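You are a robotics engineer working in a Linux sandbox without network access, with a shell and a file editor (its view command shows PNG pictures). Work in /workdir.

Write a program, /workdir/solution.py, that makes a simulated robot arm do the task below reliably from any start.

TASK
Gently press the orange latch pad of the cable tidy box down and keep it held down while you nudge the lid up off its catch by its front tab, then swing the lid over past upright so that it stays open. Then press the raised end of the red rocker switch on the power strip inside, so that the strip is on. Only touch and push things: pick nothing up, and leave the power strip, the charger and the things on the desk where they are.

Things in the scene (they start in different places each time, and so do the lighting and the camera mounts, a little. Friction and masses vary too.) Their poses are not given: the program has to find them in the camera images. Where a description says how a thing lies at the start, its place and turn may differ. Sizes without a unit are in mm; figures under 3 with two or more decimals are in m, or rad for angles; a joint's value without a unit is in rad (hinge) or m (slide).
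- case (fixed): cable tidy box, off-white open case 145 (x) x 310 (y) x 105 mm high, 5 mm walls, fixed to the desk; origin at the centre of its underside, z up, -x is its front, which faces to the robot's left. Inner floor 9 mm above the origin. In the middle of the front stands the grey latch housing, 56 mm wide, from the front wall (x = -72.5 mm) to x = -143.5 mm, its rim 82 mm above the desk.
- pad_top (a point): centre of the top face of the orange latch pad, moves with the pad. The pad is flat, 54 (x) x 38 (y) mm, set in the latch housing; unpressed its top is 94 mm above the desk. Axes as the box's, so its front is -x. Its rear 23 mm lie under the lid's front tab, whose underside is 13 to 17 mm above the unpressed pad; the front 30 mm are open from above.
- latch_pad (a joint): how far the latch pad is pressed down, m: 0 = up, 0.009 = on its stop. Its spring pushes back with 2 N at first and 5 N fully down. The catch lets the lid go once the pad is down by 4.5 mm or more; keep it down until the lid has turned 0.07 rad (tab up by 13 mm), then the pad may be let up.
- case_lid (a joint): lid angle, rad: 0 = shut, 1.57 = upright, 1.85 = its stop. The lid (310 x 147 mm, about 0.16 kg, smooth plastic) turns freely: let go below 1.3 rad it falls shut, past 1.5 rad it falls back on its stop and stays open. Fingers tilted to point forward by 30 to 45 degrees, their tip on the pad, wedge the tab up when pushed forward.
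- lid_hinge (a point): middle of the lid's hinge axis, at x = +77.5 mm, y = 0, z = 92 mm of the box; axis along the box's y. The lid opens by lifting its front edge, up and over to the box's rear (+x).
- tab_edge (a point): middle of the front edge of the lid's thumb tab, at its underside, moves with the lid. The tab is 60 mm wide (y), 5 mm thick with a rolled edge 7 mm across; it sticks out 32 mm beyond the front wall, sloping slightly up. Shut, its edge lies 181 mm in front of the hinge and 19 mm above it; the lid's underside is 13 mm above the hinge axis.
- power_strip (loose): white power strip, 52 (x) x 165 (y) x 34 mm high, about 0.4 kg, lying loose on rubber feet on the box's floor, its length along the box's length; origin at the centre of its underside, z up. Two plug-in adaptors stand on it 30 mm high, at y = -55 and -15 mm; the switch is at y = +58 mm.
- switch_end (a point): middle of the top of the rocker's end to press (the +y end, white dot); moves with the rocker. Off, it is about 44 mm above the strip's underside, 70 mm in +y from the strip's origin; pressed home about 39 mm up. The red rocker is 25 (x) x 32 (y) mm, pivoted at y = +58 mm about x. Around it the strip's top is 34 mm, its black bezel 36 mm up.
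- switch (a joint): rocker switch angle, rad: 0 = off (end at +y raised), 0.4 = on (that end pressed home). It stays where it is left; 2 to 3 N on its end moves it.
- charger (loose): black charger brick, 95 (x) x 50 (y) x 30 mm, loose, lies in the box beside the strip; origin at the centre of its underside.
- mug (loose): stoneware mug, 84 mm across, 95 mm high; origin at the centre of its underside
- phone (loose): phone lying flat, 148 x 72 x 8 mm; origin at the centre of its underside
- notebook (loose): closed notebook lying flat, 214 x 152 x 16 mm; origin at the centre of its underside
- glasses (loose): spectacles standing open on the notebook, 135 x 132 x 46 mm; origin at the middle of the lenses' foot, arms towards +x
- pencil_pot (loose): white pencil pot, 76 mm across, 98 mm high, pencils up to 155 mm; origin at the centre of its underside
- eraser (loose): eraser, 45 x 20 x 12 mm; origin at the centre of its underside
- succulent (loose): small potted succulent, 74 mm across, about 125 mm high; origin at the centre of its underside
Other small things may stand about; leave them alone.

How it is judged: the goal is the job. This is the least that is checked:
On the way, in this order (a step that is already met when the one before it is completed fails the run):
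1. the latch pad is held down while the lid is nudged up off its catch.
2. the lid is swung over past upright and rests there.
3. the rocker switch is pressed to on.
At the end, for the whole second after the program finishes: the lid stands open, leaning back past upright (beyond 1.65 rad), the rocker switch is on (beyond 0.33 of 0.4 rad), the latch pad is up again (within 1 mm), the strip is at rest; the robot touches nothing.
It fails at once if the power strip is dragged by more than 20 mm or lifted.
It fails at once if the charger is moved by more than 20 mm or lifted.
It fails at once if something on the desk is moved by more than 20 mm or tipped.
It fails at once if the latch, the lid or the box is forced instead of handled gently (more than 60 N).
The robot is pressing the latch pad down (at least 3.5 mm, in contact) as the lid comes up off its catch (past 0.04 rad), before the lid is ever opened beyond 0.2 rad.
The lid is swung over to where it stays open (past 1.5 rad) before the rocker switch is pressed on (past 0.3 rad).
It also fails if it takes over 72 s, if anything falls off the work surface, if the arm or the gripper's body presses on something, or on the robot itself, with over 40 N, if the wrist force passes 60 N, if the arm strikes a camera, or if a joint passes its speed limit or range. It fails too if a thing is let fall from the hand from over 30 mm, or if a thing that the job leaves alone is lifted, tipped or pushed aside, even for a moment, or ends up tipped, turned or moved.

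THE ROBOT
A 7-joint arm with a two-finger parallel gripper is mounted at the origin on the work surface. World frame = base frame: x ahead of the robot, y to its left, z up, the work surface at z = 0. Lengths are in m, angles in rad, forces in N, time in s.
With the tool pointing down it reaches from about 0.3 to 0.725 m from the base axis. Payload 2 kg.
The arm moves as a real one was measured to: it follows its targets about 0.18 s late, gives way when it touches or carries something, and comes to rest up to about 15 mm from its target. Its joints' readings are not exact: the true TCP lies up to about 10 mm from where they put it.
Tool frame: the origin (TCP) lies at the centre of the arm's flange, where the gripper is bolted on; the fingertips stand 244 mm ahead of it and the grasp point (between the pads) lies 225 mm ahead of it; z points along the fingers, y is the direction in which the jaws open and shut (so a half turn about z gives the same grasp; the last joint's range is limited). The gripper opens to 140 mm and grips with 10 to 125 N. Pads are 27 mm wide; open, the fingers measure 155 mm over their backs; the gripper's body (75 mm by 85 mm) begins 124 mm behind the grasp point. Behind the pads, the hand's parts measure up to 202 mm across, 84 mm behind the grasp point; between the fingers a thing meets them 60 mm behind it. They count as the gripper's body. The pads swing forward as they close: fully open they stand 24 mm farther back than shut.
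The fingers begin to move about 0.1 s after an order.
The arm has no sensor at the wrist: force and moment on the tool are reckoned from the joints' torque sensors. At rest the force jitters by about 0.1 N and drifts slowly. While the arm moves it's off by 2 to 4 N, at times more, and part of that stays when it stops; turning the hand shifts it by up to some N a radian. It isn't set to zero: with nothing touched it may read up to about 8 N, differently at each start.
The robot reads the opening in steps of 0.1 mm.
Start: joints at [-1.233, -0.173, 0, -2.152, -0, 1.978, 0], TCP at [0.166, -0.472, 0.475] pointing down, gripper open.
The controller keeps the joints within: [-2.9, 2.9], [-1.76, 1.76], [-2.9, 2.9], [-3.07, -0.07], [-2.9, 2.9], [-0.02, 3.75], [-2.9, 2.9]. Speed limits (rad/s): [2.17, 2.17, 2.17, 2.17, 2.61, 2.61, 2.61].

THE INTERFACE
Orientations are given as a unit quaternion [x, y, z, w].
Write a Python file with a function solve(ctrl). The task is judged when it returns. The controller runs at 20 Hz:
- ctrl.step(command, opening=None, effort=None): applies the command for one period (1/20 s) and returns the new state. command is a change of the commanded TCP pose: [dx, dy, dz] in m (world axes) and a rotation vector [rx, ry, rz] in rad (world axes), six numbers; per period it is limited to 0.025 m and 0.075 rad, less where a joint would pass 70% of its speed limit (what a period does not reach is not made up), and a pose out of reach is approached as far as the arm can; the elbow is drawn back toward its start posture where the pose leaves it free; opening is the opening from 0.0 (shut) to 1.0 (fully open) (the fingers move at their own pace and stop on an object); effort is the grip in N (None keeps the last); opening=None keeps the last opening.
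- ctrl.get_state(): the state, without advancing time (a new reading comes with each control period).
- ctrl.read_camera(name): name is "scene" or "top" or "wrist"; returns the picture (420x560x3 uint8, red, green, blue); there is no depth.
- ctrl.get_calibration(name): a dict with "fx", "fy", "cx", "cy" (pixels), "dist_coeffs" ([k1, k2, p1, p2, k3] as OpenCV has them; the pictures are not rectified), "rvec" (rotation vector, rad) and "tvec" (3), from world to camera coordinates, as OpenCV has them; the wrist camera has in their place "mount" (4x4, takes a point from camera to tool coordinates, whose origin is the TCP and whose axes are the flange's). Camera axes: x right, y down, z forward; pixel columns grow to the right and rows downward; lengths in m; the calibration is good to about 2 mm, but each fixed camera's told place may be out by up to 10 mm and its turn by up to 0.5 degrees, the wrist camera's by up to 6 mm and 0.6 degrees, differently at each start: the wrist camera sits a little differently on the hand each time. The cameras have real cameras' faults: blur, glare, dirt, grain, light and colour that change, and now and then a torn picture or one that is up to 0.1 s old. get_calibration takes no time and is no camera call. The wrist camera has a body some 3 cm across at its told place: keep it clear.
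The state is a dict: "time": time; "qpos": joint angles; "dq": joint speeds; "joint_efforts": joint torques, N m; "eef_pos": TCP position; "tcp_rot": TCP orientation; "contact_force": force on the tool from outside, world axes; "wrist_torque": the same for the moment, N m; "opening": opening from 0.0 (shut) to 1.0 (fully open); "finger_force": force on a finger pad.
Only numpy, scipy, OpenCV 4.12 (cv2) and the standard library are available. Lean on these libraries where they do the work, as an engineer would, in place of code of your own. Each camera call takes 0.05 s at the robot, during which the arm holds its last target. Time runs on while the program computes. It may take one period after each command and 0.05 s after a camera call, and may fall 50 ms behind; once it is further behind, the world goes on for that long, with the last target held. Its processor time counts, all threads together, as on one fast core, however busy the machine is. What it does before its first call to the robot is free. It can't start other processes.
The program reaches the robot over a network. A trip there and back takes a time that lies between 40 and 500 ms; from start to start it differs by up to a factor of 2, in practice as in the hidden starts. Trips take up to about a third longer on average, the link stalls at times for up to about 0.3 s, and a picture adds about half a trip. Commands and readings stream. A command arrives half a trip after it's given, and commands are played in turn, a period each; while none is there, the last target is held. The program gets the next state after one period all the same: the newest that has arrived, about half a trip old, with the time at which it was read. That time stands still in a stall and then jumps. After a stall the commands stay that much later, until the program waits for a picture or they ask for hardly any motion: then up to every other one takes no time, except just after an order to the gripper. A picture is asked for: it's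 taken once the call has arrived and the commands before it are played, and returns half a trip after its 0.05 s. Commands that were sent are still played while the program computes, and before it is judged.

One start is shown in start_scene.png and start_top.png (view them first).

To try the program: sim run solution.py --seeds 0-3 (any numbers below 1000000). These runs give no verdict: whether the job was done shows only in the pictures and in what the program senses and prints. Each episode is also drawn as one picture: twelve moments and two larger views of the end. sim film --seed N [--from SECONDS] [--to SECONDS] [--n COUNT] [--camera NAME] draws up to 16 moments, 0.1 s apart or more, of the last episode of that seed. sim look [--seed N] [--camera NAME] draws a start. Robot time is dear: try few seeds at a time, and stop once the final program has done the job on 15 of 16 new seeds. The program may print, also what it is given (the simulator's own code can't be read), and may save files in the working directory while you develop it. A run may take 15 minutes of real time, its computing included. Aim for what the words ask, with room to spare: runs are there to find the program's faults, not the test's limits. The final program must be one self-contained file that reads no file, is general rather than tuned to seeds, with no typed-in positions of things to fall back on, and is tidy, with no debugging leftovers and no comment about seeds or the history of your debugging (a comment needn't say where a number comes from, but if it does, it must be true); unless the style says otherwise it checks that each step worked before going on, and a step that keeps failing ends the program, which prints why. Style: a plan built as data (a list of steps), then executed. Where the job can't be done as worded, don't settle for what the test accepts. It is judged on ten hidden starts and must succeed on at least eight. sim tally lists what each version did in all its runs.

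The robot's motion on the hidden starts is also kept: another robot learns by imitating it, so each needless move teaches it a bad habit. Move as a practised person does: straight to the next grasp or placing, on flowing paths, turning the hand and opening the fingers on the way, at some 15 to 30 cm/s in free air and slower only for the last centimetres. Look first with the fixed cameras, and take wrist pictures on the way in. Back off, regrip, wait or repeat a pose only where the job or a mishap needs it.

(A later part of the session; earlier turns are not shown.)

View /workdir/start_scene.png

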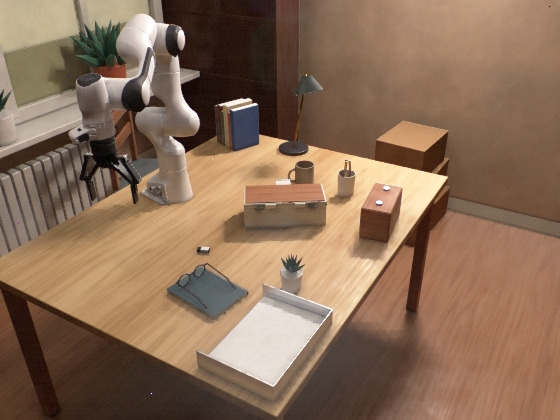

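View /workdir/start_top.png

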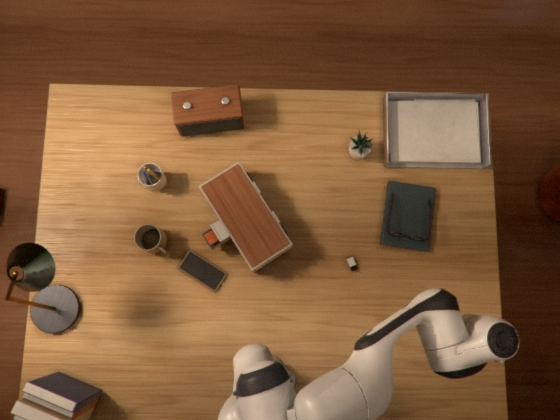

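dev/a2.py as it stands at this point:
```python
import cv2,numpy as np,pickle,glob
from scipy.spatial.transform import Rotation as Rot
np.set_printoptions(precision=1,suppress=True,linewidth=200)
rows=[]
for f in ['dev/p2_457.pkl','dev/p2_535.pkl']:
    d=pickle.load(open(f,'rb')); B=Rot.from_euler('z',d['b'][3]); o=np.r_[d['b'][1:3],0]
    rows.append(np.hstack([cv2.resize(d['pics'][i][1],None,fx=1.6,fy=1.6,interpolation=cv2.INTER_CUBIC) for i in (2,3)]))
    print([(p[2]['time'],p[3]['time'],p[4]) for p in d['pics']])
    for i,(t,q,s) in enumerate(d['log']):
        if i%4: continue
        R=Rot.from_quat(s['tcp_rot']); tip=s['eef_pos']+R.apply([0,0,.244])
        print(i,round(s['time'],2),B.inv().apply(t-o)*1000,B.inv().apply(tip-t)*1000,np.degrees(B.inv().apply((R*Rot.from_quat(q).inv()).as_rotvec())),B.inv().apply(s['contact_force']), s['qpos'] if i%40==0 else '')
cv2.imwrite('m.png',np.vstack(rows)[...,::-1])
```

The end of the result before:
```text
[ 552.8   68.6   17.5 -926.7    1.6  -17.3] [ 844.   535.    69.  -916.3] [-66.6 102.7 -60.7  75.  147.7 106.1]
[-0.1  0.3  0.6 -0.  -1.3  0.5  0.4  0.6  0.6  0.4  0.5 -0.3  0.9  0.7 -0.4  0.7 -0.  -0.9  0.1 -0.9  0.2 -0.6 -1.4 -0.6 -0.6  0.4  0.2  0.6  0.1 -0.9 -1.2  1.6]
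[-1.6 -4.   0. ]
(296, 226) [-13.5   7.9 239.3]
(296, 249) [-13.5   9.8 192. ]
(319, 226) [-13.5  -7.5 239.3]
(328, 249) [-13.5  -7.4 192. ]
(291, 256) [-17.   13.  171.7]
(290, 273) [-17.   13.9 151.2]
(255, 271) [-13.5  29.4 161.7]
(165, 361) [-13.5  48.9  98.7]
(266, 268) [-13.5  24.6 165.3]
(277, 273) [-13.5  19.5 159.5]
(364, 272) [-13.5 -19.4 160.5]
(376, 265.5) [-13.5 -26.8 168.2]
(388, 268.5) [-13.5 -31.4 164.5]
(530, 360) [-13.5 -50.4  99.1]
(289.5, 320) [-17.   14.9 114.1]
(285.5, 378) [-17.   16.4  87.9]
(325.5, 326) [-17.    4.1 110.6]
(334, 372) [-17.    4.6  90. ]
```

```bash
cd /workdir; cat >> dev/a4.py <<'E'
print()
for xl,zl in [(-72.5,108),(-72.5,110),(-74.5,109),(-70.5,109)]:
  def f(p):
    P=model([xl,zl,*p[6:10]]); P[6:8,0]=p[10]/1000; P[8:10,0]=p[11]/1000
    W=(Rot.from_rotvec([p[4],p[5],0])*Rot.from_euler('z',p[3])).apply(P)+p[:3]
    u=cv2.projectPoints(W,cv2.Rodrigues(Ti[:3,:3])[0],Ti[:3,3],K,D)[0][:,0]
    w=np.ones((len(uv),2)); w[-2:]=[0.1,0.3]
    return np.r_[((u-uv)*w).ravel()*2,p[4:6]/0.01]
  r=least_squares(f,[*d['b'][1:3],0,d['b'][3],0,0,-68,68,150,114,-104,-134],x_scale=[.001]*6+[1]*6)
  print(xl,zl,r.x[:6]*1000,r.x[6:]);print(r.fun/2)
E
python3 dev/a4.py | tail -8
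```

```text
-72.5 108 [ 556.3   64.1   12.1 -925.4    6.   -15.9] [ -66.9   69.3  147.7  111.5 -107.  -139.2]
[-0.1  0.1  0.7 -0.2 -1.4  0.4  0.6  0.5  0.8  0.4  0.2 -0.2  1.7  0.1 -1.3  0.1  0.4  0.  -0.3 -0.   0.2 -0.5 -1.3 -0.5 -0.3 -0.3 -0.1 -0.1  0.3 -0.8]
-72.5 110 [ 556.3   64.1   10.3 -924.9    6.   -16.7] [ -67.    69.1  147.7  113.5 -105.8 -138.3]
[-0.1  0.   0.8 -0.3 -1.3  0.4  0.6  0.5  0.7  0.3  0.2 -0.2  1.9  0.1 -1.7  0.1  0.6  0.  -0.5 -0.   0.3 -0.5 -1.3 -0.5 -0.3 -0.  -0.1  0.1  0.3 -0.8]
-74.5 109 [ 557.3   62.8   11.  -925.2    7.5  -15.1] [ -68.9   67.5  147.7  112.6 -108.4 -140.7]
[-0.1  0.1  0.7 -0.2 -1.4  0.4  0.7  0.5  0.8  0.4  0.1 -0.2  1.8  0.1 -1.5  0.1  0.5  0.  -0.4 -0.   0.2 -0.5 -1.3 -0.5 -0.3 -0.5 -0.1 -0.4  0.4 -0.8]
-70.5 109 [ 555.3   65.5   11.3 -925.2    4.5  -17.4] [ -65.    70.9  147.7  112.5 -104.5 -136.8]
[-0.1 -0.   0.7 -0.4 -1.3  0.4  0.6  0.6  0.6  0.3  0.3 -0.2  1.8  0.1 -1.5  0.1  0.5  0.  -0.4 -0.   0.3 -0.6 -1.3 -0.5 -0.3  0.3 -0.1  0.4  0.2 -0.9]
```

```bash
cd /workdir; cat > dev/kin.py <<'E'
import numpy as np
from scipy.spatial.transform import Rotation as Rot
A=[0,0,0,0.0825,-0.0825,0,0.088];Dd=[0.333,0,0.316,0,0.384,0,0.107];AL=np.array([0,-1,1,1,-1,1,1])*np.pi/2
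Q0=np.array([-1.233,-0.173,0,-2.152,0,1.978,0])
def fk(q):
    T=np.eye(4);Z=[];O=[]
    for a,d,al,t in zip(A,Dd,AL,q):
        ca,sa,c,s=np.cos(al),np.sin(al),np.cos(t),np.sin(t)
        T=T@np.array([[c,-s,0,a],[s*ca,c*ca,-sa,-sa*d],[s*sa,c*sa,ca,ca*d],[0,0,0,1]]);Z.append(T[:3,2]);O.append(T[:3,3])
    Z=np.array(Z);O=np.array(O)
    return T[:3,3],T[:3,:3],np.vstack([np.cross(Z,T[:3,3]-O).T,Z.T])
def ik(q,p,R,k,n=2):
    for i in range(n):
        pp,RR,J=fk(q); e=np.r_[p-pp,Rot.from_matrix(R@RR.T).as_rotvec()]
        Jp=J.T@np.linalg.inv(J@J.T+1e-5*np.eye(6))
        q=q+Jp@e+(k*(np.eye(7)-Jp@J)@(Q0-q) if i==0 else 0)
    return q
E
cat > dev/a5.py <<'E'
import pickle,sys;sys.path.insert(0,'dev')
from kin import *
import cv2
np.set_printoptions(precision=3,suppress=True,linewidth=200)
def plot(rows,fn):
    ims=[]
    for t,ys in rows:
        im=np.full((170,900,3),255,np.uint8); m=max(np.abs(y).max() for y in ys)+1e-9
        cv2.line(im,(0,85),(900,85),(200,200,200)); cv2.putText(im,'%.4f'%m,(2,12),0,.45,(0,0,0))
        for y,c in zip(ys,[(255,0,0),(0,0,255),(0,160,0)]): cv2.polylines(im,[np.c_[(t-t[0])/(t[-1]-t[0])*899,85-80*y/m].astype(np.int32)],False,c)
        ims.append(im)
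    return np.vstack(ims)
out=[]
for f in ['dev/p2_457.pkl','dev/p2_535.pkl']:
    d=pickle.load(open(f,'rb')); L=d['log']; t=np.array([l[2]['time'] for l in L]); Q=np.array([l[2]['qpos'] for l in L]); V=np.array([l[2]['dq'] for l in L])
    print(fk(Q[200])[0]-L[200][2]['eef_pos'])
    best=None
    for k in [0.01,0.015,0.02,0.025,0.03,0.04,0.05]:
        q=Q[0].copy();T=[]
        for i,(tip,qu,s) in enumerate(L):
            R=Rot.from_quat(qu); q=ik(q,tip-R.apply([0,0,.244]),R.as_matrix(),k); T.append(q)
        T=np.array(T); e=np.sqrt(np.mean((T[:-6,2]-Q[6:,2])**2)); print(k,e)
        if best is None or e<best[0]: best=(e,T)
    T=best[1]; E=T[:-3]-Q[3:]
    out.append(plot([(t[3:],[np.clip(E[:,j]-0.18*V[3:,j],-.05,.05),np.clip(V[3:,j],-.05,.05)]) for j in range(7)],''))
cv2.imwrite('m.png',np.hstack(out))
E
python3 dev/a5.py
```

View /workdir/m.png

```text
[ 0. -0. -0.]
0.01 0.6998751947584093
0.015 0.6900717605671445
0.02 0.685455748279943
0.025 0.6829776881011103
0.03 0.6815091714937104
0.04 0.6799377029471104
0.05 0.6791583345480363
[ 0. -0. -0.]
0.01 0.7679136776214205
0.015 0.7652035636900179
0.02 0.7637770334162649
0.025 0.7629679754782306
0.03 0.7624816433246191
0.04 0.7619756686422097
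0.05 0.761747421909551
```

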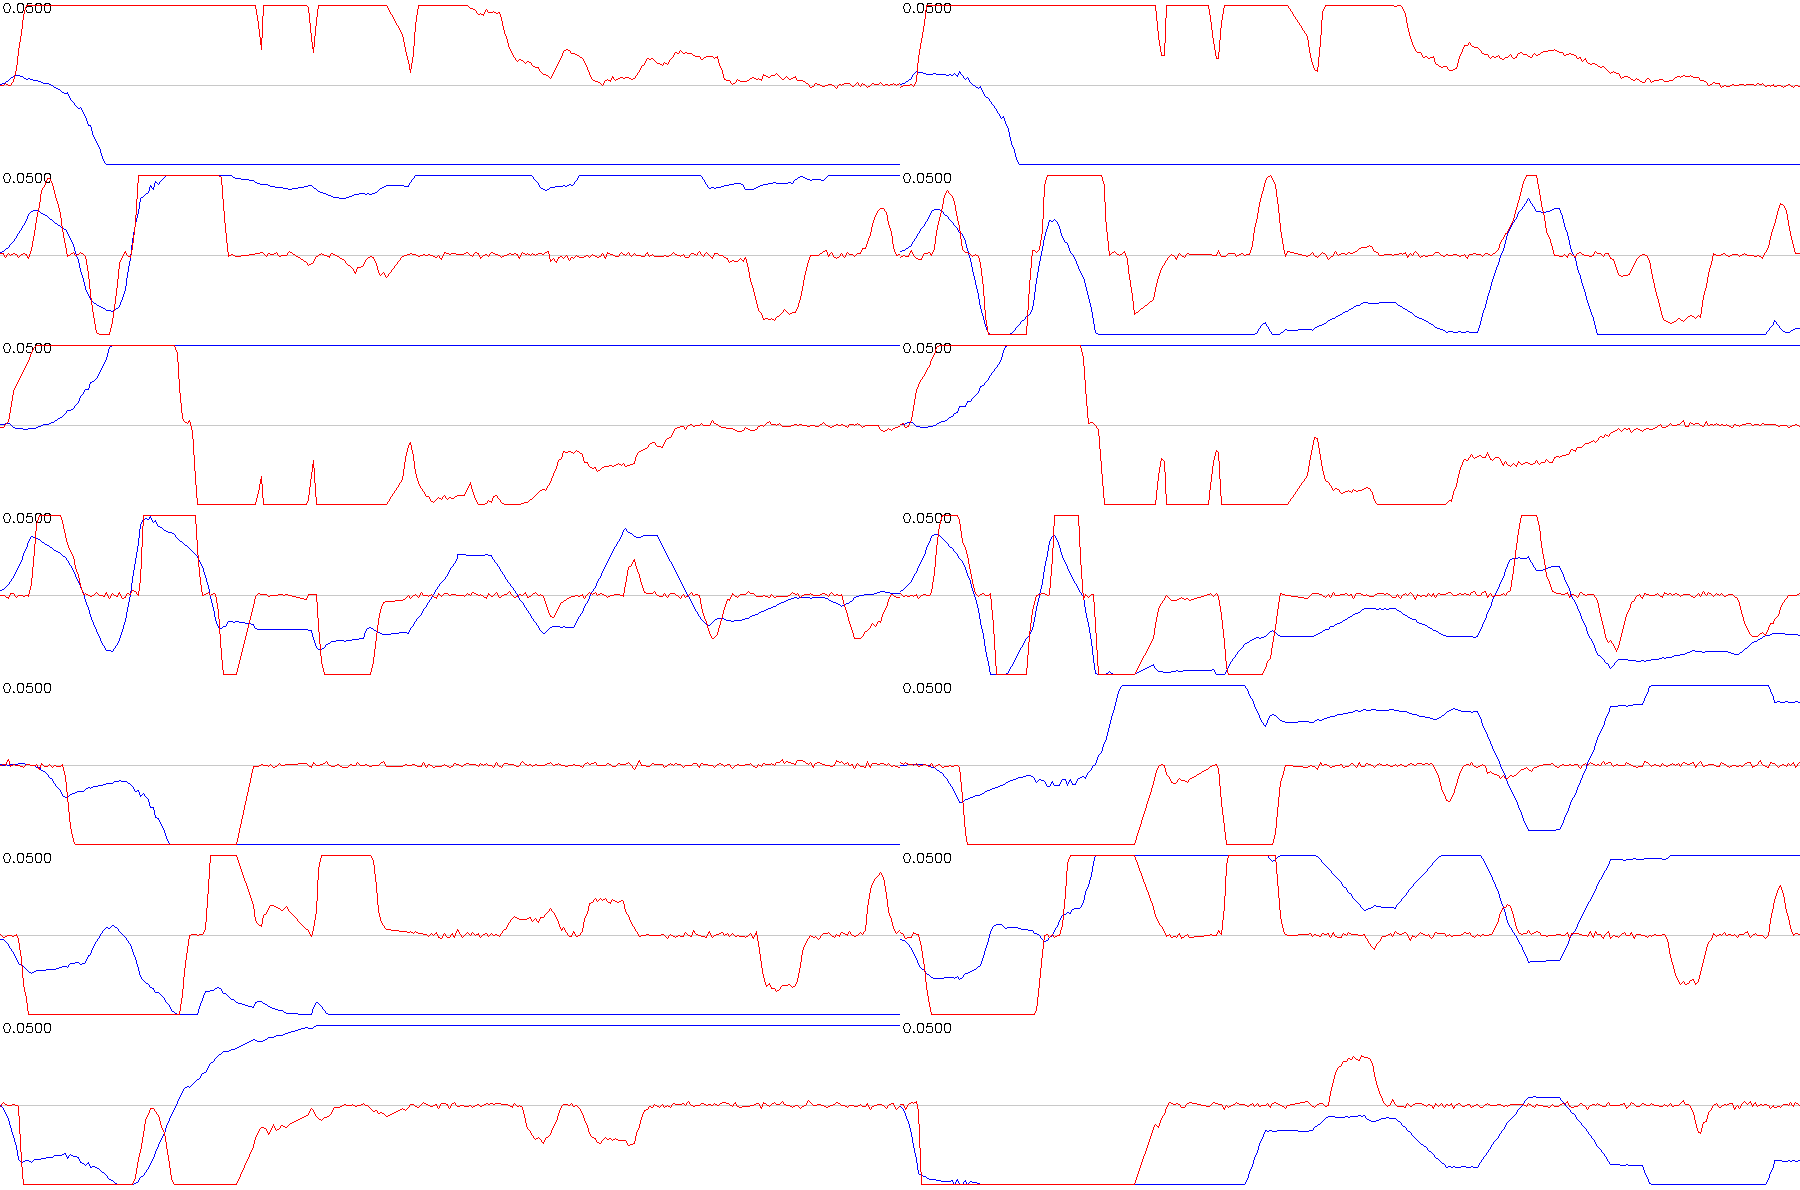

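```bash
cd /workdir; sed -i 's/(k\*(np.eye(7)-Jp@J)@(Q0-q) if/((np.eye(7)-Jp@J)@(k*(Q0-q)) if/' dev/kin.py
cat > dev/a6.py <<'E'
exec(open('dev/a5.py').read().split('out=[]')[0])
from scipy.optimize import least_squares
Ds=[pickle.load(open(f,'rb'))['log'] for f in ['dev/p2_457.pkl','dev/p2_535.pkl']]
def run(L,k):
    q=L[0][2]['qpos'].copy();T=[]
    for i,(tip,qu,s) in enumerate(L):
        R=Rot.from_quat(qu); q=ik(q,tip-R.apply([0,0,.244]),R.as_matrix(),k); T.append(q)
    return np.array(T)
def f(k): return np.concatenate([run(L,k)[:-6,2]-np.array([l[2]['qpos'][2] for l in L[6:]]) for L in Ds])
r=least_squares(f,[0.001,.01,.05,.01,.01,.01,.001],x_scale=.01,max_nfev=12,bounds=(0,0.5)); print(r.x,np.sqrt(np.mean(r.fun**2)))
out=[]
for L in Ds:
    t=np.array([l[2]['time'] for l in L]); Q=np.array([l[2]['qpos'] for l in L]); V=np.array([l[2]['dq'] for l in L])
    T=run(L,r.x); E=T[:-3]-Q[3:]
    out.append(plot([(t[3:],[np.clip(E[:,j]-0.18*V[3:,j],-.05,.05),np.clip(V[3:,j],-.05,.05)]) for j in range(7)],''))
cv2.imwrite('m.png',np.hstack(out))
E
python3 dev/a6.py
```

View /workdir/m.png

```text
[0.    0.    0.034 0.061 0.042 0.071 0.019] 0.005928665357896658
```

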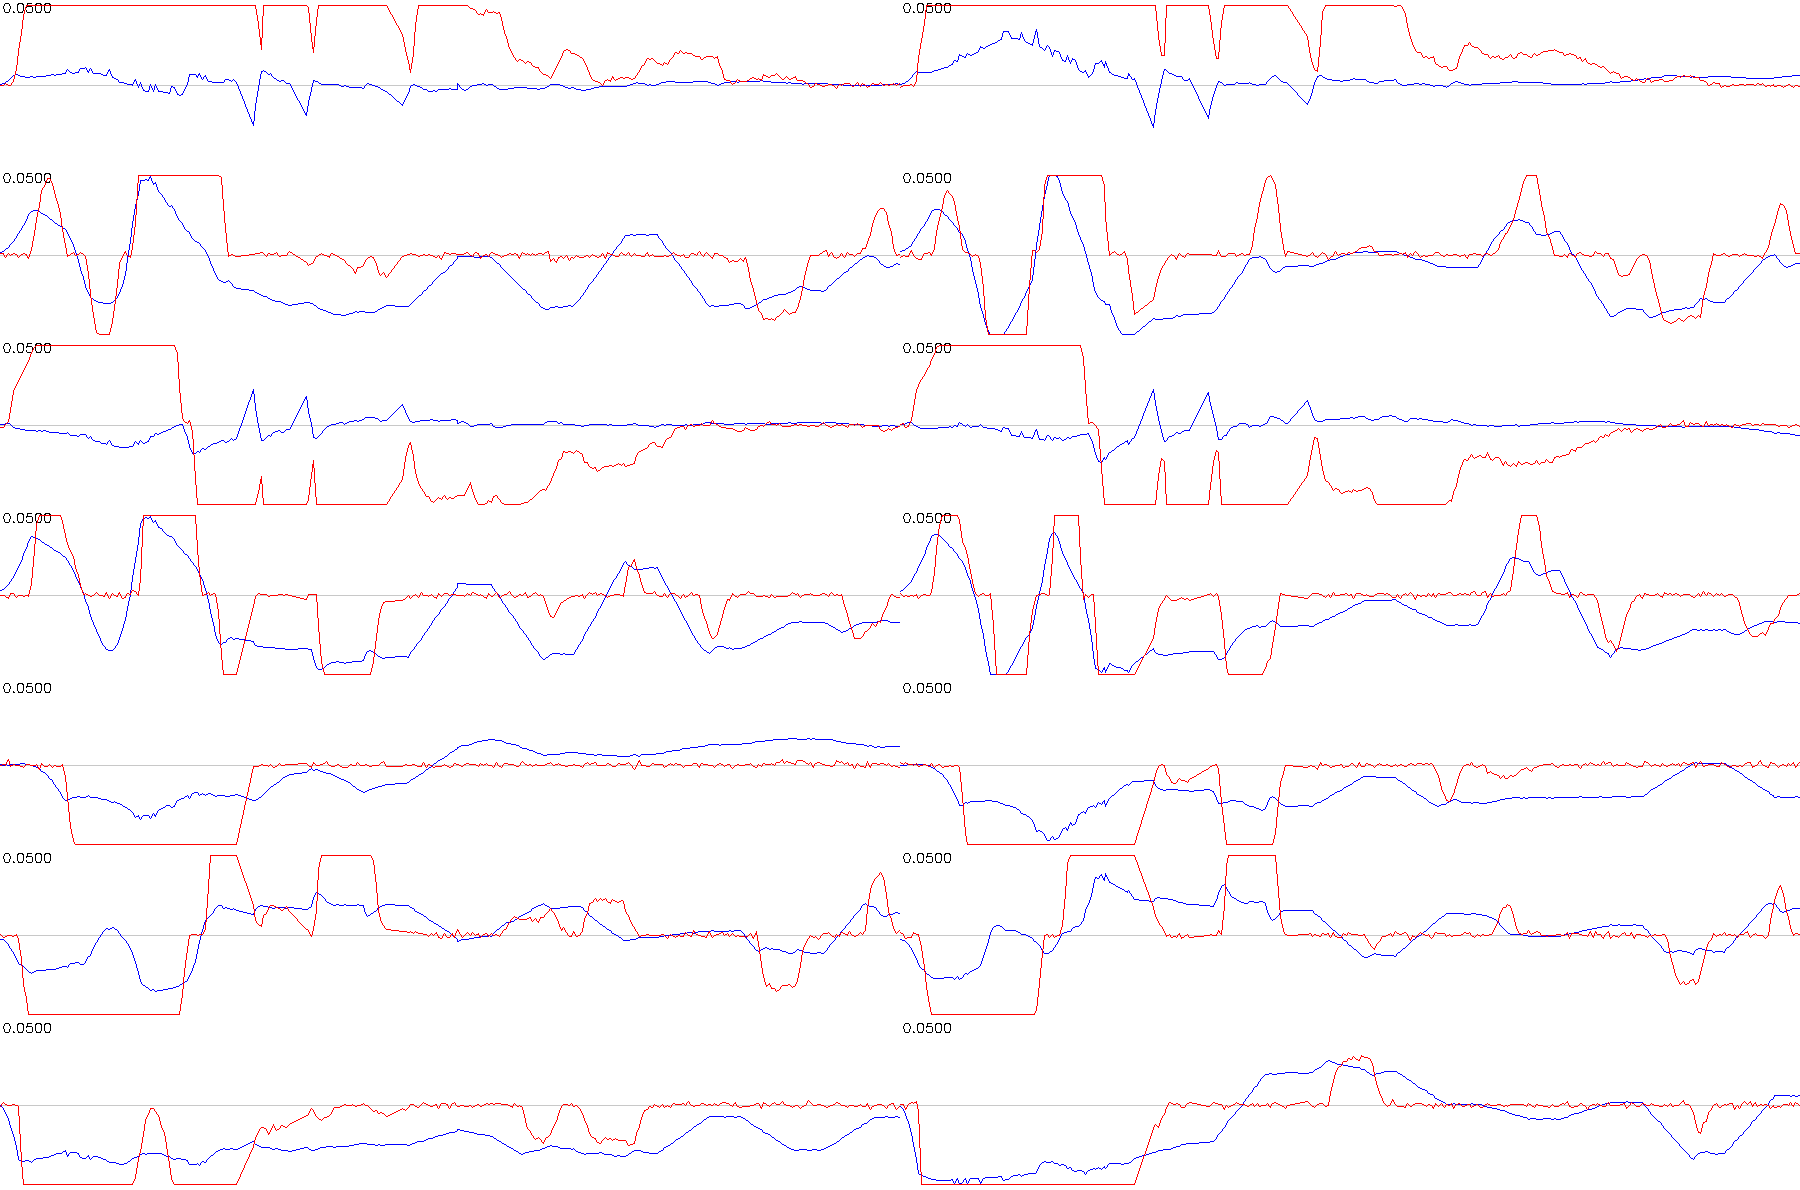

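```bash
cd /workdir; cat > dev/v1.py <<'E'
from collections import deque, namedtuple

import cv2
import numpy as np
from scipy.optimize import least_squares
from scipy.spatial.transform import Rotation as Rot

cv2.setNumThreads(1)
MM = 1e-3
DT = 0.05
ARM_LAG = 0.18
TIP = np.array([0, 0, 244]) * MM
BLADE = 27 * MM
TILT = np.radians(40)
HINGE = np.array([77.5, 0, 92]) * MM
PAD_LANDING = np.array([-128.5, 0, 94]) * MM
PAD_TRAVEL = 9 * MM


class StepFailed(Exception):
    pass


class Frame:
    """A rigid transform: frame(points) takes points from this frame to its parent."""

    def __init__(self, rot, pos):
        self.rot, self.pos = rot, np.asarray(pos, float)

    @classmethod
    def upright(cls, pos, yaw):
        return cls(Rot.from_euler("z", yaw), pos)

    def __call__(self, points):
        return self.rot.apply(points) + self.pos

    def __mul__(self, other):
        return Frame(self.rot * other.rot, self(other.pos))

    def inv(self):
        return Frame(self.rot.inv(), -self.rot.inv().apply(self.pos))

    def nudged(self, change):
        """The frame shifted by change[:3] and turned by change[3:], in its own axes."""
        return self * Frame(Rot.from_rotvec(change[3:]), change[:3])

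    @property
    def yaw(self):
        x = self.rot.apply([1, 0, 0])
        return np.arctan2(x[1], x[0])


class Lens:
    def __init__(self, cal):
        self.K = np.array([[cal["fx"], 0, cal["cx"]], [0, cal["fy"], cal["cy"]], [0, 0, 1]])
        self.dist = np.asarray(cal["dist_coeffs"], float)

    def project(self, points):
        return cv2.projectPoints(points, np.zeros(3), np.zeros(3), self.K, self.dist)[0][:, 0]

    def plan_view(self, image, plane, size, cell):
        """The picture redrawn on the xy plane of `plane` (given in camera coordinates)."""
        axes = plane.rot.as_matrix()
        to_camera = np.c_[axes[:, 0] * cell, axes[:, 1] * cell, plane.pos]
        maps = cv2.initUndistortRectifyMap(self.K, self.dist, np.linalg.inv(to_camera), np.eye(3), size, cv2.CV_32FC1)
        return cv2.remap(image, *maps, cv2.INTER_LINEAR, borderMode=cv2.BORDER_REPLICATE).astype(np.float32)


def band_pass(a):
    return cv2.GaussianBlur(a, (0, 0), 0.7) - cv2.GaussianBlur(a, (0, 0), 3)


def find_box(image, cal):
    cell, corner, side = 3 * MM, np.array([0.10, -0.54, 0.108]), 121
    plane = Frame(Rot.from_rotvec(cal["rvec"]), cal["tvec"]) * Frame.upright(corner, 0)
    view = np.log(Lens(cal).plan_view(image, plane, (290, 340), cell) + 12)
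    pale = band_pass(view[..., 2] - 0.5 * view[..., 0])
    pale /= np.sqrt(cv2.GaussianBlur(pale * pale, (0, 0), 6) + 0.02 ** 2)
    drawing, mid = np.zeros((3 * side, 3 * side), np.float32), 3 * side // 2
    for x0, x1, half, value in [(-74, 73, 155, 1), (-69, 68, 150, -0.1), (-104, -74, 30, 1), (-134, -105, 19, -1)]:
        drawing[mid - half:mid + half + 1, mid + x0:mid + x1 + 1] = value
    pattern = band_pass(cv2.resize(drawing, (side, side), interpolation=cv2.INTER_AREA))
    pattern /= np.linalg.norm(pattern) * np.sqrt(np.count_nonzero(np.abs(pattern) > 0.05))
    matches = []
    for degrees in np.arange(-140, -20, 2.5):
        turn = cv2.getRotationMatrix2D((side // 2, side // 2), -degrees, 1)
        scores = cv2.matchTemplate(pale, cv2.warpAffine(pattern, turn, (side, side)), cv2.TM_CCORR)
        _, score, _, place = cv2.minMaxLoc(scores)
        matches.append((score, place, degrees))
    score, place, degrees = max(matches)
    xy = corner[:2] + (np.array(place) + side // 2) * cell
    return Frame.upright([*xy, 0], np.radians(degrees)), score


BLUE, GREY, ORANGE = np.array([0, .3, .7]), np.array([.33, .34, .33]), np.array([1., 0, -1])


class Outline:
    """Straight edges (mm) as sample points. Seen in the picture, an edge's colour mix rises to its left."""

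    def __init__(self, edges):
        self.points = np.vstack([np.linspace(a, b, n) for a, b, n, _ in edges]) * MM
        self.along = np.vstack([np.tile(np.subtract(b, a) / np.linalg.norm(np.subtract(b, a)), (n, 1)) for a, b, n, _ in edges])
        self.colour = np.vstack([np.tile(mix, (n, 1)) for _, _, n, mix in edges])
        self.edge = np.concatenate([np.full(e[2], i) for i, e in enumerate(edges)])

    def draw(self, lens, pose):
        pixels = lens.project(pose(self.points))
        along = lens.project(pose(self.points + MM * self.along)) - pixels
        along /= np.linalg.norm(along, axis=1, keepdims=True)
        return pixels, np.c_[along[:, 1], -along[:, 0]]

    def rise(self, image, pixels, normals):
        """Rise of each point's colour mix across the edge; pixels is (point, candidate, 2)."""
        def sample(at):
            return cv2.remap(image, at.astype(np.float32), None, cv2.INTER_LINEAR, borderMode=cv2.BORDER_REPLICATE)
        step = sample(pixels + normals[:, None]) - sample(pixels - normals[:, None])
        return np.einsum("pck,pk->pc", step, self.colour)

    def fit(self, image, lens, pose_of, spread, reach):
        """Fit parameters (zero-mean, with the given spread) so that the outline at pose_of(parameters) lies on the picture's edges."""
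        image = image.astype(np.float32)
        params = np.zeros(len(spread))
        pixels, normals = self.draw(lens, pose_of(params))
        shifts = np.mgrid[-reach:reach + 1:2, -reach:reach + 1:2].reshape(2, -1).T
        votes = np.tanh(self.rise(cv2.GaussianBlur(image, (0, 0), 2.5), pixels[:, None] + shifts, normals) / 8)
        pixels = pixels + shifts[votes.sum(0).argmax()]
        image = cv2.GaussianBlur(image, (0, 0), 1)
        rows = np.arange(len(pixels))
        for radius in (7, 4, 2.5):
            offsets = np.arange(-radius, radius + 0.1, 0.25)
            rise = self.rise(image, pixels[:, None] + offsets[:, None] * normals[:, None], normals)
            best = rise.argmax(1)
            found = pixels + offsets[best, None] * normals
            seen = (rise[rows, best] > 4) & (np.abs(offsets[best]) < radius)

            def misses(p):
                return ((lens.project(pose_of(p)(self.points)) - found) * normals).sum(1)

            def cost(p):
                miss = misses(p)[seen]
                return np.r_[np.sign(miss) * np.sqrt(np.log1p(miss ** 2)), p / spread]

            params = least_squares(cost, params, x_scale=spread, max_nfev=12, ftol=1e-3).x
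            self.miss, self.seen = misses(params), seen
            share = np.mean(seen & (np.abs(misses(params)) < 1.5))
            pixels, normals = self.draw(lens, pose_of(params))
        return params, share


def box_outline(x0=-65.5, x1=70.5, hy=147.7, zt=113.5, zb=110):
  return Outline([
    ((x1, 140, zt), (x1, -140, zt), 30, BLUE),
    ((x1 - 6, -hy, zt), (x0 + 6, -hy, zt), 24, BLUE),
    ((x0, -140, zb), (x0, 140, zb), 30, BLUE),
    ((x0 + 6, hy, zt), (x1 - 6, hy, zt), 24, BLUE),
    ((-104, 14, 113), (-104, -14, 113), 16, BLUE),
    ((-108, 19, 94), (-130, 19, 94), 8, ORANGE),
    ((-130, -19, 94), (-108, -19, 94), 8, ORANGE),
  ])
BOX_OUTLINE = box_outline()
FINGER_OUTLINE = Outline([
    ((-13.5, 5.5, 244), (-13.5, -5.5, 244), 8, GREY),
    ((-13.5, 9.6, 196), (-13.5, 8.0, 236), 8, GREY),
    ((-13.5, -7.5, 236), (-13.5, -7.5, 196), 8, GREY),
    ((-17, 13.9, 152), (-17, 13.0, 170), 6, GREY),
    ((-13.5, 44, 114.5), (-13.5, 29.4, 161.7), 20, GREY),
    ((-13.5, -31.8, 163), (-13.5, -46, 114.3), 20, GREY),
    ((-13.5, 25.6, 165.5), (-13.5, 22.6, 165), 4, GREY),
    ((-13.5, -24, 167.8), (-13.5, -28.5, 168), 4, GREY),
])


def hand(yaw, tilt):
    """Hand orientation: fingers tilted from straight down towards the heading `yaw`, camera on that side."""
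    return Rot.from_euler("ZY", [yaw, np.pi - tilt])


def bezier(*knots, n=80):
    knots = np.array(knots, float)
    u = np.linspace(0, 1, n)[:, None, None]
    points = np.tile(knots, (n, 1, 1))
    while points.shape[1] > 1:
        points = (1 - u) * points[:, :-1] + u * points[:, 1:]
    return points[:, 0]


class Arm:
    """Leads the fingertip along paths of poses [x, y, z, yaw, tilt]."""

    def __init__(self, ctrl):
        self.ctrl = ctrl
        self.state = ctrl.get_state()
        self.sent = self.tool
        self.pose = np.r_[self.tip, (self.tool.yaw + np.pi) % (2 * np.pi) - 2 * np.pi, 0]
        self.speed = 0.0
        self.trim = np.zeros(3)
        self.push = np.zeros(3)
        self.expected = deque([self.tip] * 20, maxlen=20)
        self.tips = deque([self.tip] * 4, maxlen=4)
        self.forces = deque([self.state["contact_force"]] * 3, maxlen=3)
        self.trips = []

    @property
    def tool(self):
        return Frame(Rot.from_quat(self.state["tcp_rot"]), self.state["eef_pos"])

    @property
    def tip(self):
        return self.tool(TIP)

    @property
    def velocity(self):
        return (self.tips[-1] - self.tips[0]) / (DT * (len(self.tips) - 1))

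    @property
    def force(self):
        return np.mean(self.forces, axis=0)

    @property
    def delay(self):
        return min(self.trips) + DT

    def _expect(self):
        last = self.expected[-1]
        self.expected.append(last + (self.pose[:3] - last) * DT / (ARM_LAG + DT))

    def step(self, pose, free=()):
        """One period towards `pose`; tip errors along the unit vectors in `free` are not corrected."""
        self.pose = np.array(pose, float)
        rot = hand(*self.pose[3:])
        goal = Frame(rot, self.pose[:3] + self.trim + self.push - rot.apply(TIP))
        before = self.state["time"]
        self.state = self.ctrl.step(np.r_[goal.pos - self.sent.pos, (rot * self.sent.rot.inv()).as_rotvec()], opening=0.0, effort=60)
        self.sent = goal
        self._expect()
        if self.state["time"] <= before:
            return
        self.tips.append(self.tip)
        self.forces.append(self.state["contact_force"])
        back = min(round(self.delay / DT), len(self.expected) - 2)
        error = self.expected[-back] - self.tip
        drift = (self.expected[-back] - self.expected[-back - 1]) / DT
        error -= drift * (drift @ error) / (drift @ drift + 0.015 ** 2)
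        for axis in free:
            error -= axis * (axis @ error)
        gain = 0.5 / max(self.delay, 0.2) / (1 + drift @ drift / 0.15 ** 2)
        self.trim = np.clip(self.trim + gain * DT * error, -0.03, 0.03)
        self.push += 0.5 * (gain * ARM_LAG * error - self.push)

    def follow(self, path, speed, end_speed=0.0, accel=0.6):
        """Move along the path, yielding after each period. `speed` may be given per point."""
        path = np.asarray(path)
        change = np.diff(path, axis=0)
        gaps = np.maximum(np.linalg.norm(change[:, :3], axis=1), 0.25 * np.linalg.norm(change[:, 3:], axis=1)) + 1e-9
        v = np.ones(len(path)) * speed
        v[0], v[-1] = min(self.speed, v[0]), end_speed
        for i in range(1, len(v)):
            v[i] = min(v[i], np.sqrt(v[i - 1] ** 2 + 2 * accel * gaps[i - 1]))
        for i in range(len(v) - 2, -1, -1):
            v[i] = min(v[i], np.sqrt(v[i + 1] ** 2 + 2 * accel * gaps[i]))
        times = np.r_[0, np.cumsum(2 * gaps / (v[:-1] + v[1:]))]
        for t in np.linspace(0, times[-1], int(np.ceil(times[-1] / DT)) + 1)[1:]:
            self.speed = np.interp(t, times, v)
            self.step([np.interp(t, times, column) for column in path.T])
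            yield

    def move(self, *args, **kwargs):
        for _ in self.follow(*args, **kwargs):
            pass

    def settle(self):
        for _ in range(20):
            self.step(self.pose)
            if np.linalg.norm(self.velocity) < 0.02:
                break

    def picture(self, camera):
        before = self.state["time"]
        image = self.ctrl.read_camera(camera)
        self.state = self.ctrl.get_state()
        waited = self.state["time"] - before
        self.trips.append(max(waited - DT, DT) / (1.5 if before > 0 else 1.0))
        for _ in range(round(waited / DT)):
            self._expect()
        self.tips.extend([self.tip] * 4)
        return image


class Job:
    def __init__(self, ctrl):
        self.ctrl, self.arm = ctrl, Arm(ctrl)
        cal = ctrl.get_calibration("wrist")
        self.lens = Lens(cal)
        self.told_mount = self.mount = Frame(Rot.from_matrix(cal["mount"][:3, :3]), cal["mount"][:3, 3])
        self.box = None

    def pose(self, point, tilt=TILT, corner=0):
        """Arm pose that puts the tip's middle (0), upper (1) or lower (-1) edge at a point of the box frame."""
        middle = np.asarray(point) - corner * BLADE / 2 * np.array([np.cos(tilt), 0, np.sin(tilt)])
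        return np.r_[self.box(middle), self.box.yaw, tilt]

    def corner(self, corner):
        return self.box.inv()(self.arm.tool(TIP - [corner * BLADE / 2, 0, 0]))

    def find_box(self):
        self.box, score = find_box(self.arm.picture("top"), self.ctrl.get_calibration("top"))
        print('top', self.box.pos, self.box.yaw, score)

    def approach(self):
        end = self.pose(PAD_LANDING + [-0.055, 0, 0.062], corner=-1)
        start = self.arm.pose
        first = np.r_[start[:3] + [0.18, 0.05, 0], (2 * start[3:] + end[3:]) / 3]
        second = np.r_[end[:3] + [0, -0.03, 0.11], end[3:] + (start[3:] - end[3:]) / 6]
        self.arm.move(bezier(start, first, second, end), 0.30)
        self.arm.settle()

    def sight_latch(self):
        image = self.arm.picture("wrist")
        spread = np.r_[[4 * MM] * 3, [0.005] * 3]
        p, share = FINGER_OUTLINE.fit(image, self.lens, lambda p: self.told_mount.nudged(p).inv(), spread, 16)
        self.mount = self.told_mount.nudged(p)
        print('mount', np.round(p * 1000, 1), share)
        to_camera = (self.arm.tool * self.mount).inv()
        anchor = Frame.upright(PAD_LANDING, 0)
        guess = self.box * anchor
        spread = np.array([0.03, 0.03, 0.01, 0.005, 0.005, 0.06])
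        p, share = BOX_OUTLINE.fit(image, self.lens, lambda p: to_camera * guess.nudged(p) * anchor.inv(), spread, 44)
        print('box', np.round(p * 1000, 1), share)
        if share < 0.5: raise StepFailed('box')
        self.box = Frame.upright(guess.nudged(p).pos, guess.nudged(p).yaw) * anchor.inv()

    def press_pad(self):
        arm = self.arm
        above = self.pose(PAD_LANDING + [-0.008, 0, 0.012], corner=-1)
        arm.move(bezier(arm.pose, self.pose(PAD_LANDING + [-0.030, 0, 0.038], corner=-1), above), np.linspace(0.09, 0.03, 80), 0.03)
        rest = []
        for _ in arm.follow(bezier(arm.pose, self.pose(PAD_LANDING, corner=-1)), 0.03, 0.03):
            rest.append(arm.force)
        self.rest = np.mean(rest, axis=0)
        up = np.array([0, 0, 1.0])
        for _ in range(60):
            arm.step(arm.pose - [0, 0, 0.025 * DT, 0, 0], free=[up])
            if (arm.force - self.rest)[2] > 6.5:
                break
        print('pressed', self.corner(-1) * 1000, arm.force - self.rest)

    def wedge(self):
        arm = self.arm
        up, ahead = np.array([0, 0, 1.0]), self.box.rot.apply([1, 0, 0])
        for _ in range(70):
            force = arm.force - self.rest
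            lift = np.clip((force[2] - 8) * 0.003, -0.015, 0.015)
            arm.step(arm.pose + np.r_[0.03 * ahead + lift * up, 0, 0] * DT, free=[up, ahead])
            if self.corner(1)[0] + arm.velocity @ ahead * (arm.delay + ARM_LAG) > -0.078 or -force @ ahead > 18:
                break
        print('wedged', self.corner(1) * 1000, self.box.rot.inv().apply(arm.force - self.rest))

    def swing(self):
        arm = self.arm
        angles = np.linspace(0.25, 1.68, 80)
        arc = [self.pose(HINGE + 0.160 * np.array([-np.cos(a), 0, np.sin(a)]), corner=1) for a in angles]
        arm.speed = 0.02
        rise = bezier(arm.pose, self.pose([-0.079, 0, 0.105], corner=1), arc[0], n=30)
        arm.move(np.vstack([rise, arc[1:]]), np.r_[np.linspace(0.05, 0.09, 30), np.linspace(0.09, 0.15, 79)], accel=0.3)


def solve(ctrl):
    job = Job(ctrl)
    ctrl.job = job
    for f in [job.find_box, job.approach, job.sight_latch, job.press_pad, job.wedge, job.swing]:
        ctrl.phase = f.__name__
        f()
    arm = job.arm
    ctrl.phase = 'look'
    arm.settle(); arm.picture('wrist'); arm.picture('top'); arm.picture('scene')
    arm.move(bezier(arm.pose, job.pose([-0.03, 0, 0.21], 0.15)), 0.2)
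    arm.settle(); arm.picture('wrist'); arm.picture('top'); arm.picture('scene')
E
cat > dev/wrap.py <<'E'

import pickle as _pk, time as _tm, traceback as _tb
_solve = solve
class _Rec:
    def __init__(s, c): s.c=c; s.log=[]; s.pics=[]; s.cal={}; s.phase=''; s.job=None
    def get_state(s): return s.c.get_state()
    def get_calibration(s,n): s.cal[n]=s.c.get_calibration(n); return s.cal[n]
    def _box(s):
        b=s.job.box if s.job else None
        return None if b is None else (b.pos.copy(),b.yaw)
    def step(s,cmd,opening=None,effort=None):
        st=s.c.step(cmd,opening=opening,effort=effort); a=s.job.arm
        s.log.append(dict(st=st,cmd=np.array(cmd),ph=s.phase,pose=a.pose.copy(),trim=a.trim+a.push,box=s._box())); return st
    def read_camera(s,n):
        im=s.c.read_camera(n); s.pics.append(dict(n=n,im=im,st=s.c.get_state(),ph=s.phase,box=s._box(),mount=(s.job.mount.rot.as_quat(),s.job.mount.pos))); return im
def solve(ctrl):
    r=_Rec(ctrl)
    try: _solve(r)
    except Exception: print(_tb.format_exc())
    for n in ['top','scene','wrist']: r.get_calibration(n)
    fn='/workdir/dev/logs/%d.pkl'%(abs(r.cal['top']['tvec'][0])*1e7%100000)
    _pk.dump(dict(log=r.log,pics=r.pics,cal=r.cal),open(fn,'wb')); print('LOG',fn)
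E
mkdir -p dev/logs
cat > dev/t1.py <<'E'
import pickle,sys,time;sys.path.insert(0,'dev')
from v1 import *
np.set_printoptions(precision=1,suppress=True,linewidth=200)
out=[]
for f in ['dev/p2_457.pkl','dev/p2_535.pkl']:
  d=pickle.load(open(f,'rb')); c=d['cal']['wrist']; lens=Lens(c); tm=Frame(Rot.from_matrix(c['mount'][:3,:3]),c['mount'][:3,3])
  for i in (2,3,4):
    im=d['pics'][i][1]; s=d['pics'][i][3]; t=time.time()
    p,sh=FINGER_OUTLINE.fit(im,lens,lambda p:tm.nudged(p).inv(),np.r_[[.004]*3,[.005]*3],16); m=tm.nudged(p)
    tc=(Frame(Rot.from_quat(s['tcp_rot']),s['eef_pos'])*m).inv(); an=Frame.upright(PAD_LANDING,0); g=Frame.upright([*d['b'][1:3],0],d['b'][3])*an
    po=lambda p:tc*g.nudged(p)*an.inv()
    q,sh2=BOX_OUTLINE.fit(im,lens,po,np.array([0.03,0.03,0.01,0.005,0.005,0.06]),44)
    print(p*1000,round(sh,2),q*1000,round(sh2,2),round(time.time()-t,2))
    for O in (FINGER_OUTLINE,BOX_OUTLINE): print('   ',np.array([np.median(O.miss[O.edge==e]) for e in range(O.edge.max()+1)]))
    z=cv2.resize(im,None,fx=2,fy=2,interpolation=cv2.INTER_CUBIC)
    for O,P in ((FINGER_OUTLINE,m.inv()),(BOX_OUTLINE,po(q))):
        for u in O.draw(lens,P)[0]: cv2.circle(z,tuple(np.int32(u*2+1).tolist()),1,(0,255,0),-1)
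    if i==2: out.append(z[:700,200:1050])
cv2.imwrite('m.png',np.hstack(out)[...,::-1])
E
python3 dev/t1.py
```

View /workdir/m.png

```text
[-2.3 -2.  -0.5  9.6  3.6  1.2] 0.9 [  2.2   9.2  10.1  10.8 -16.2   1.7] 0.85 0.06
    [ 0.9 -0.1 -0.3 -2.7 -0.2 -0.1 -1.2  0.2]
    [-0.8  0.2  0.5  0.   1.1 -0.   2.8]
[-2.5 -1.9 -1.2 10.7  1.8 -1.9] 0.86 [  1.1   8.   10.   13.1 -17.4   4.6] 0.86 0.05
    [ 1.3 -0.  -0.4 -2.8 -0.3  0.  -0.7  0.2]
    [-0.7  0.2  0.7 -0.   0.8 -0.   2.8]
[-2.5 -2.  -1.  10.   3.4 -0.8] 0.69 [  1.1   7.3   9.3   9.8 -16.1   1. ] 0.81 0.05
    [ 1.9  2.3  0.7 -2.6 -0.2  0.  -1.1  0.3]
    [-0.3  0.1  0.5 -0.   0.7  0.   2.7]
[ 3.8 -1.8  0.9  0.2  0.5 -4. ] 0.77 [17.2 10.9 10.4 13.7 -5.2 -4.1] 0.99 0.06
    [ 3.   2.7 -0.4 -0.2 -0.1  0.2 -0.8  1.4]
    [-0.5  0.  -0.3 -0.  -0.5  0.5  0.8]
[ 3.6 -1.   1.1  6.7  1.6 -4.8] 0.78 [ 17.6   9.5  10.   11.9 -10.9  -2.5] 0.98 0.06
    [ 0.3  2.6 -1.1 -0.1 -0.3  0.2 -1.2  1.8]
    [-0.3  0.  -0.8 -0.  -0.5  0.2  0.6]
[ 3.5 -0.5 -0.4 10.8  1.7 -4.7] 0.78 [ 17.5   9.8  12.   12.5 -13.1  -4.9] 0.99 0.06
    [ 0.5  2.5 -1.1  0.2 -0.2 -0.  -0.7  0.4]
    [-0.2  0.2 -0.3  0.  -0.2  0.2  0.8]
```

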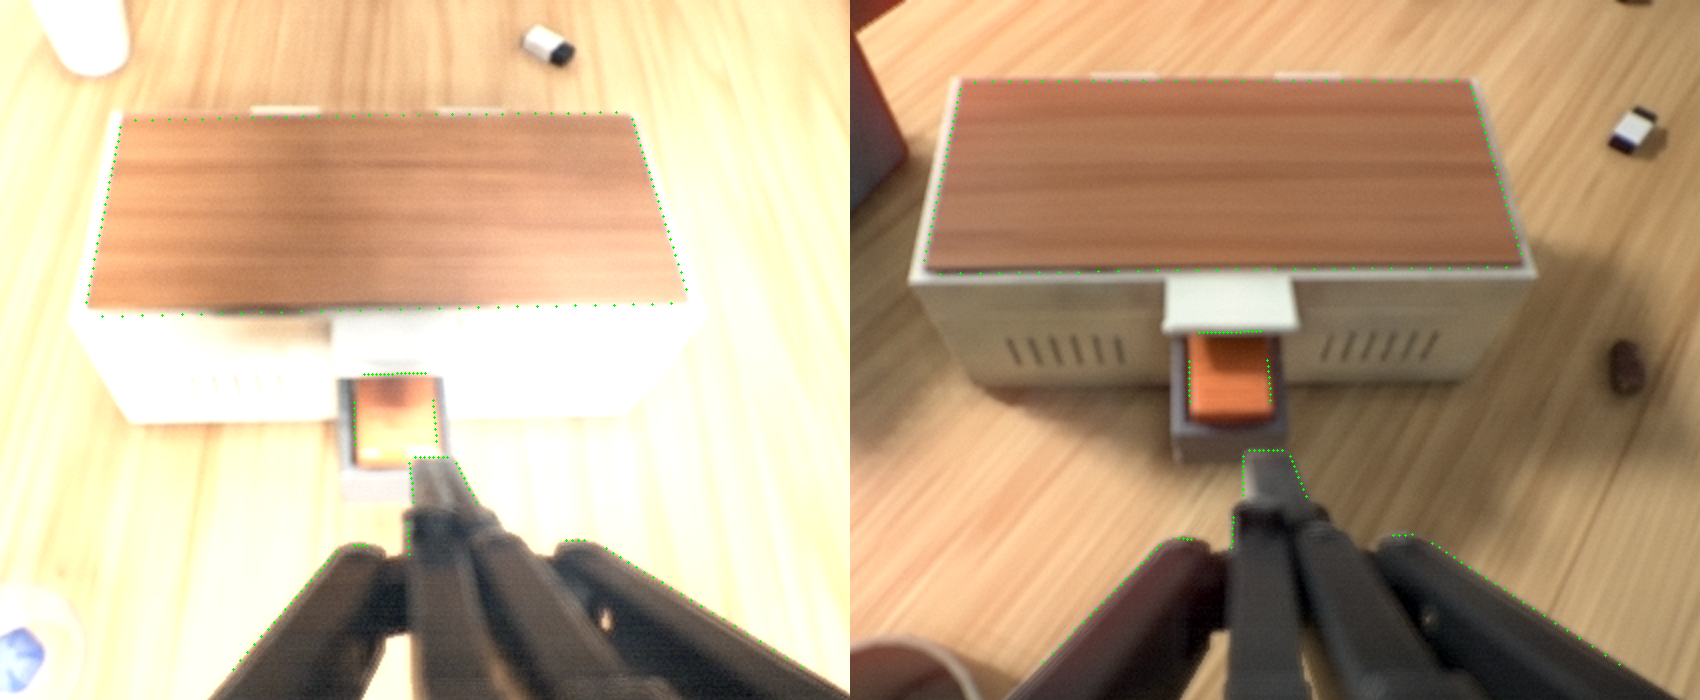

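```bash
cd /workdir; cat dev/v1.py dev/wrap.py > dev/run.py; sim run dev/run.py --seeds 1
cat > dev/show.py <<'E'
import pickle,sys,numpy as np
from scipy.spatial.transform import Rotation as Rot
np.set_printoptions(precision=1,suppress=True,linewidth=200,formatter={'float':lambda x:'%6.1f'%x})
d=pickle.load(open('dev/logs/%s.pkl'%sys.argv[1],'rb')); n=int(sys.argv[2]); ph=sys.argv[3:]
pos,yaw=d['log'][-1]['box']; B=Rot.from_euler('z',yaw).inv()
for i,l in enumerate(d['log']):
    if i%n or (ph and l['ph'] not in ph): continue
    s=l['st'];R=Rot.from_quat(s['tcp_rot']); c=0.0135 if l['pose'][4]>0.5 else 0
    Rr=Rot.from_euler('ZY',[l['pose'][3],np.pi-l['pose'][4]])
    L=B.apply(s['eef_pos']+R.apply([c,0,.244])-pos)*1000; r=B.apply(l['pose'][:3]+Rr.apply([c,0,0])-pos)*1000
    z=B.apply(R.apply([0,0,1]))
    print('%-9s %5.2f'%(l['ph'][:9],s['time']),'ref',r,'L',L,'trim',B.apply(l['trim'])*1000,'F',B.apply(s['contact_force']),'tilt %.1f'%np.degrees(np.arctan2(z[0],-z[2])))
E
```

```text
seed 1: ran (17.54 s, 0.14 s of it while the program computed)
  peaks (forces smoothed over 0.04 s; joint_speed as a share of its limit): {'wrist_N': 21.14, 'joint_speed': 0.42}
  printed:
    top [0.535 0.069 0.   ] -0.9162978572970231 0.8439556360244751
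    mount [ 3.6 -1.6  1.3  1.4  0.9 -5.3] 0.7948717948717948
    box [15.7 10.7 10.  13.  -5.9  0.4] 0.9785714285714285
    pressed [-128.70538137    0.17213429   79.92655548] [-1.40325363 -1.09736974  6.60983459]
    wedged [-92.53712631   4.52886936  97.35596258] [-9.84185207 -3.5819752   7.82019056]
    LOG /workdir/dev/logs/31049.pkl
seed 1 drawn, picture: /workdir/pics/film_4_1.png
1 run
```

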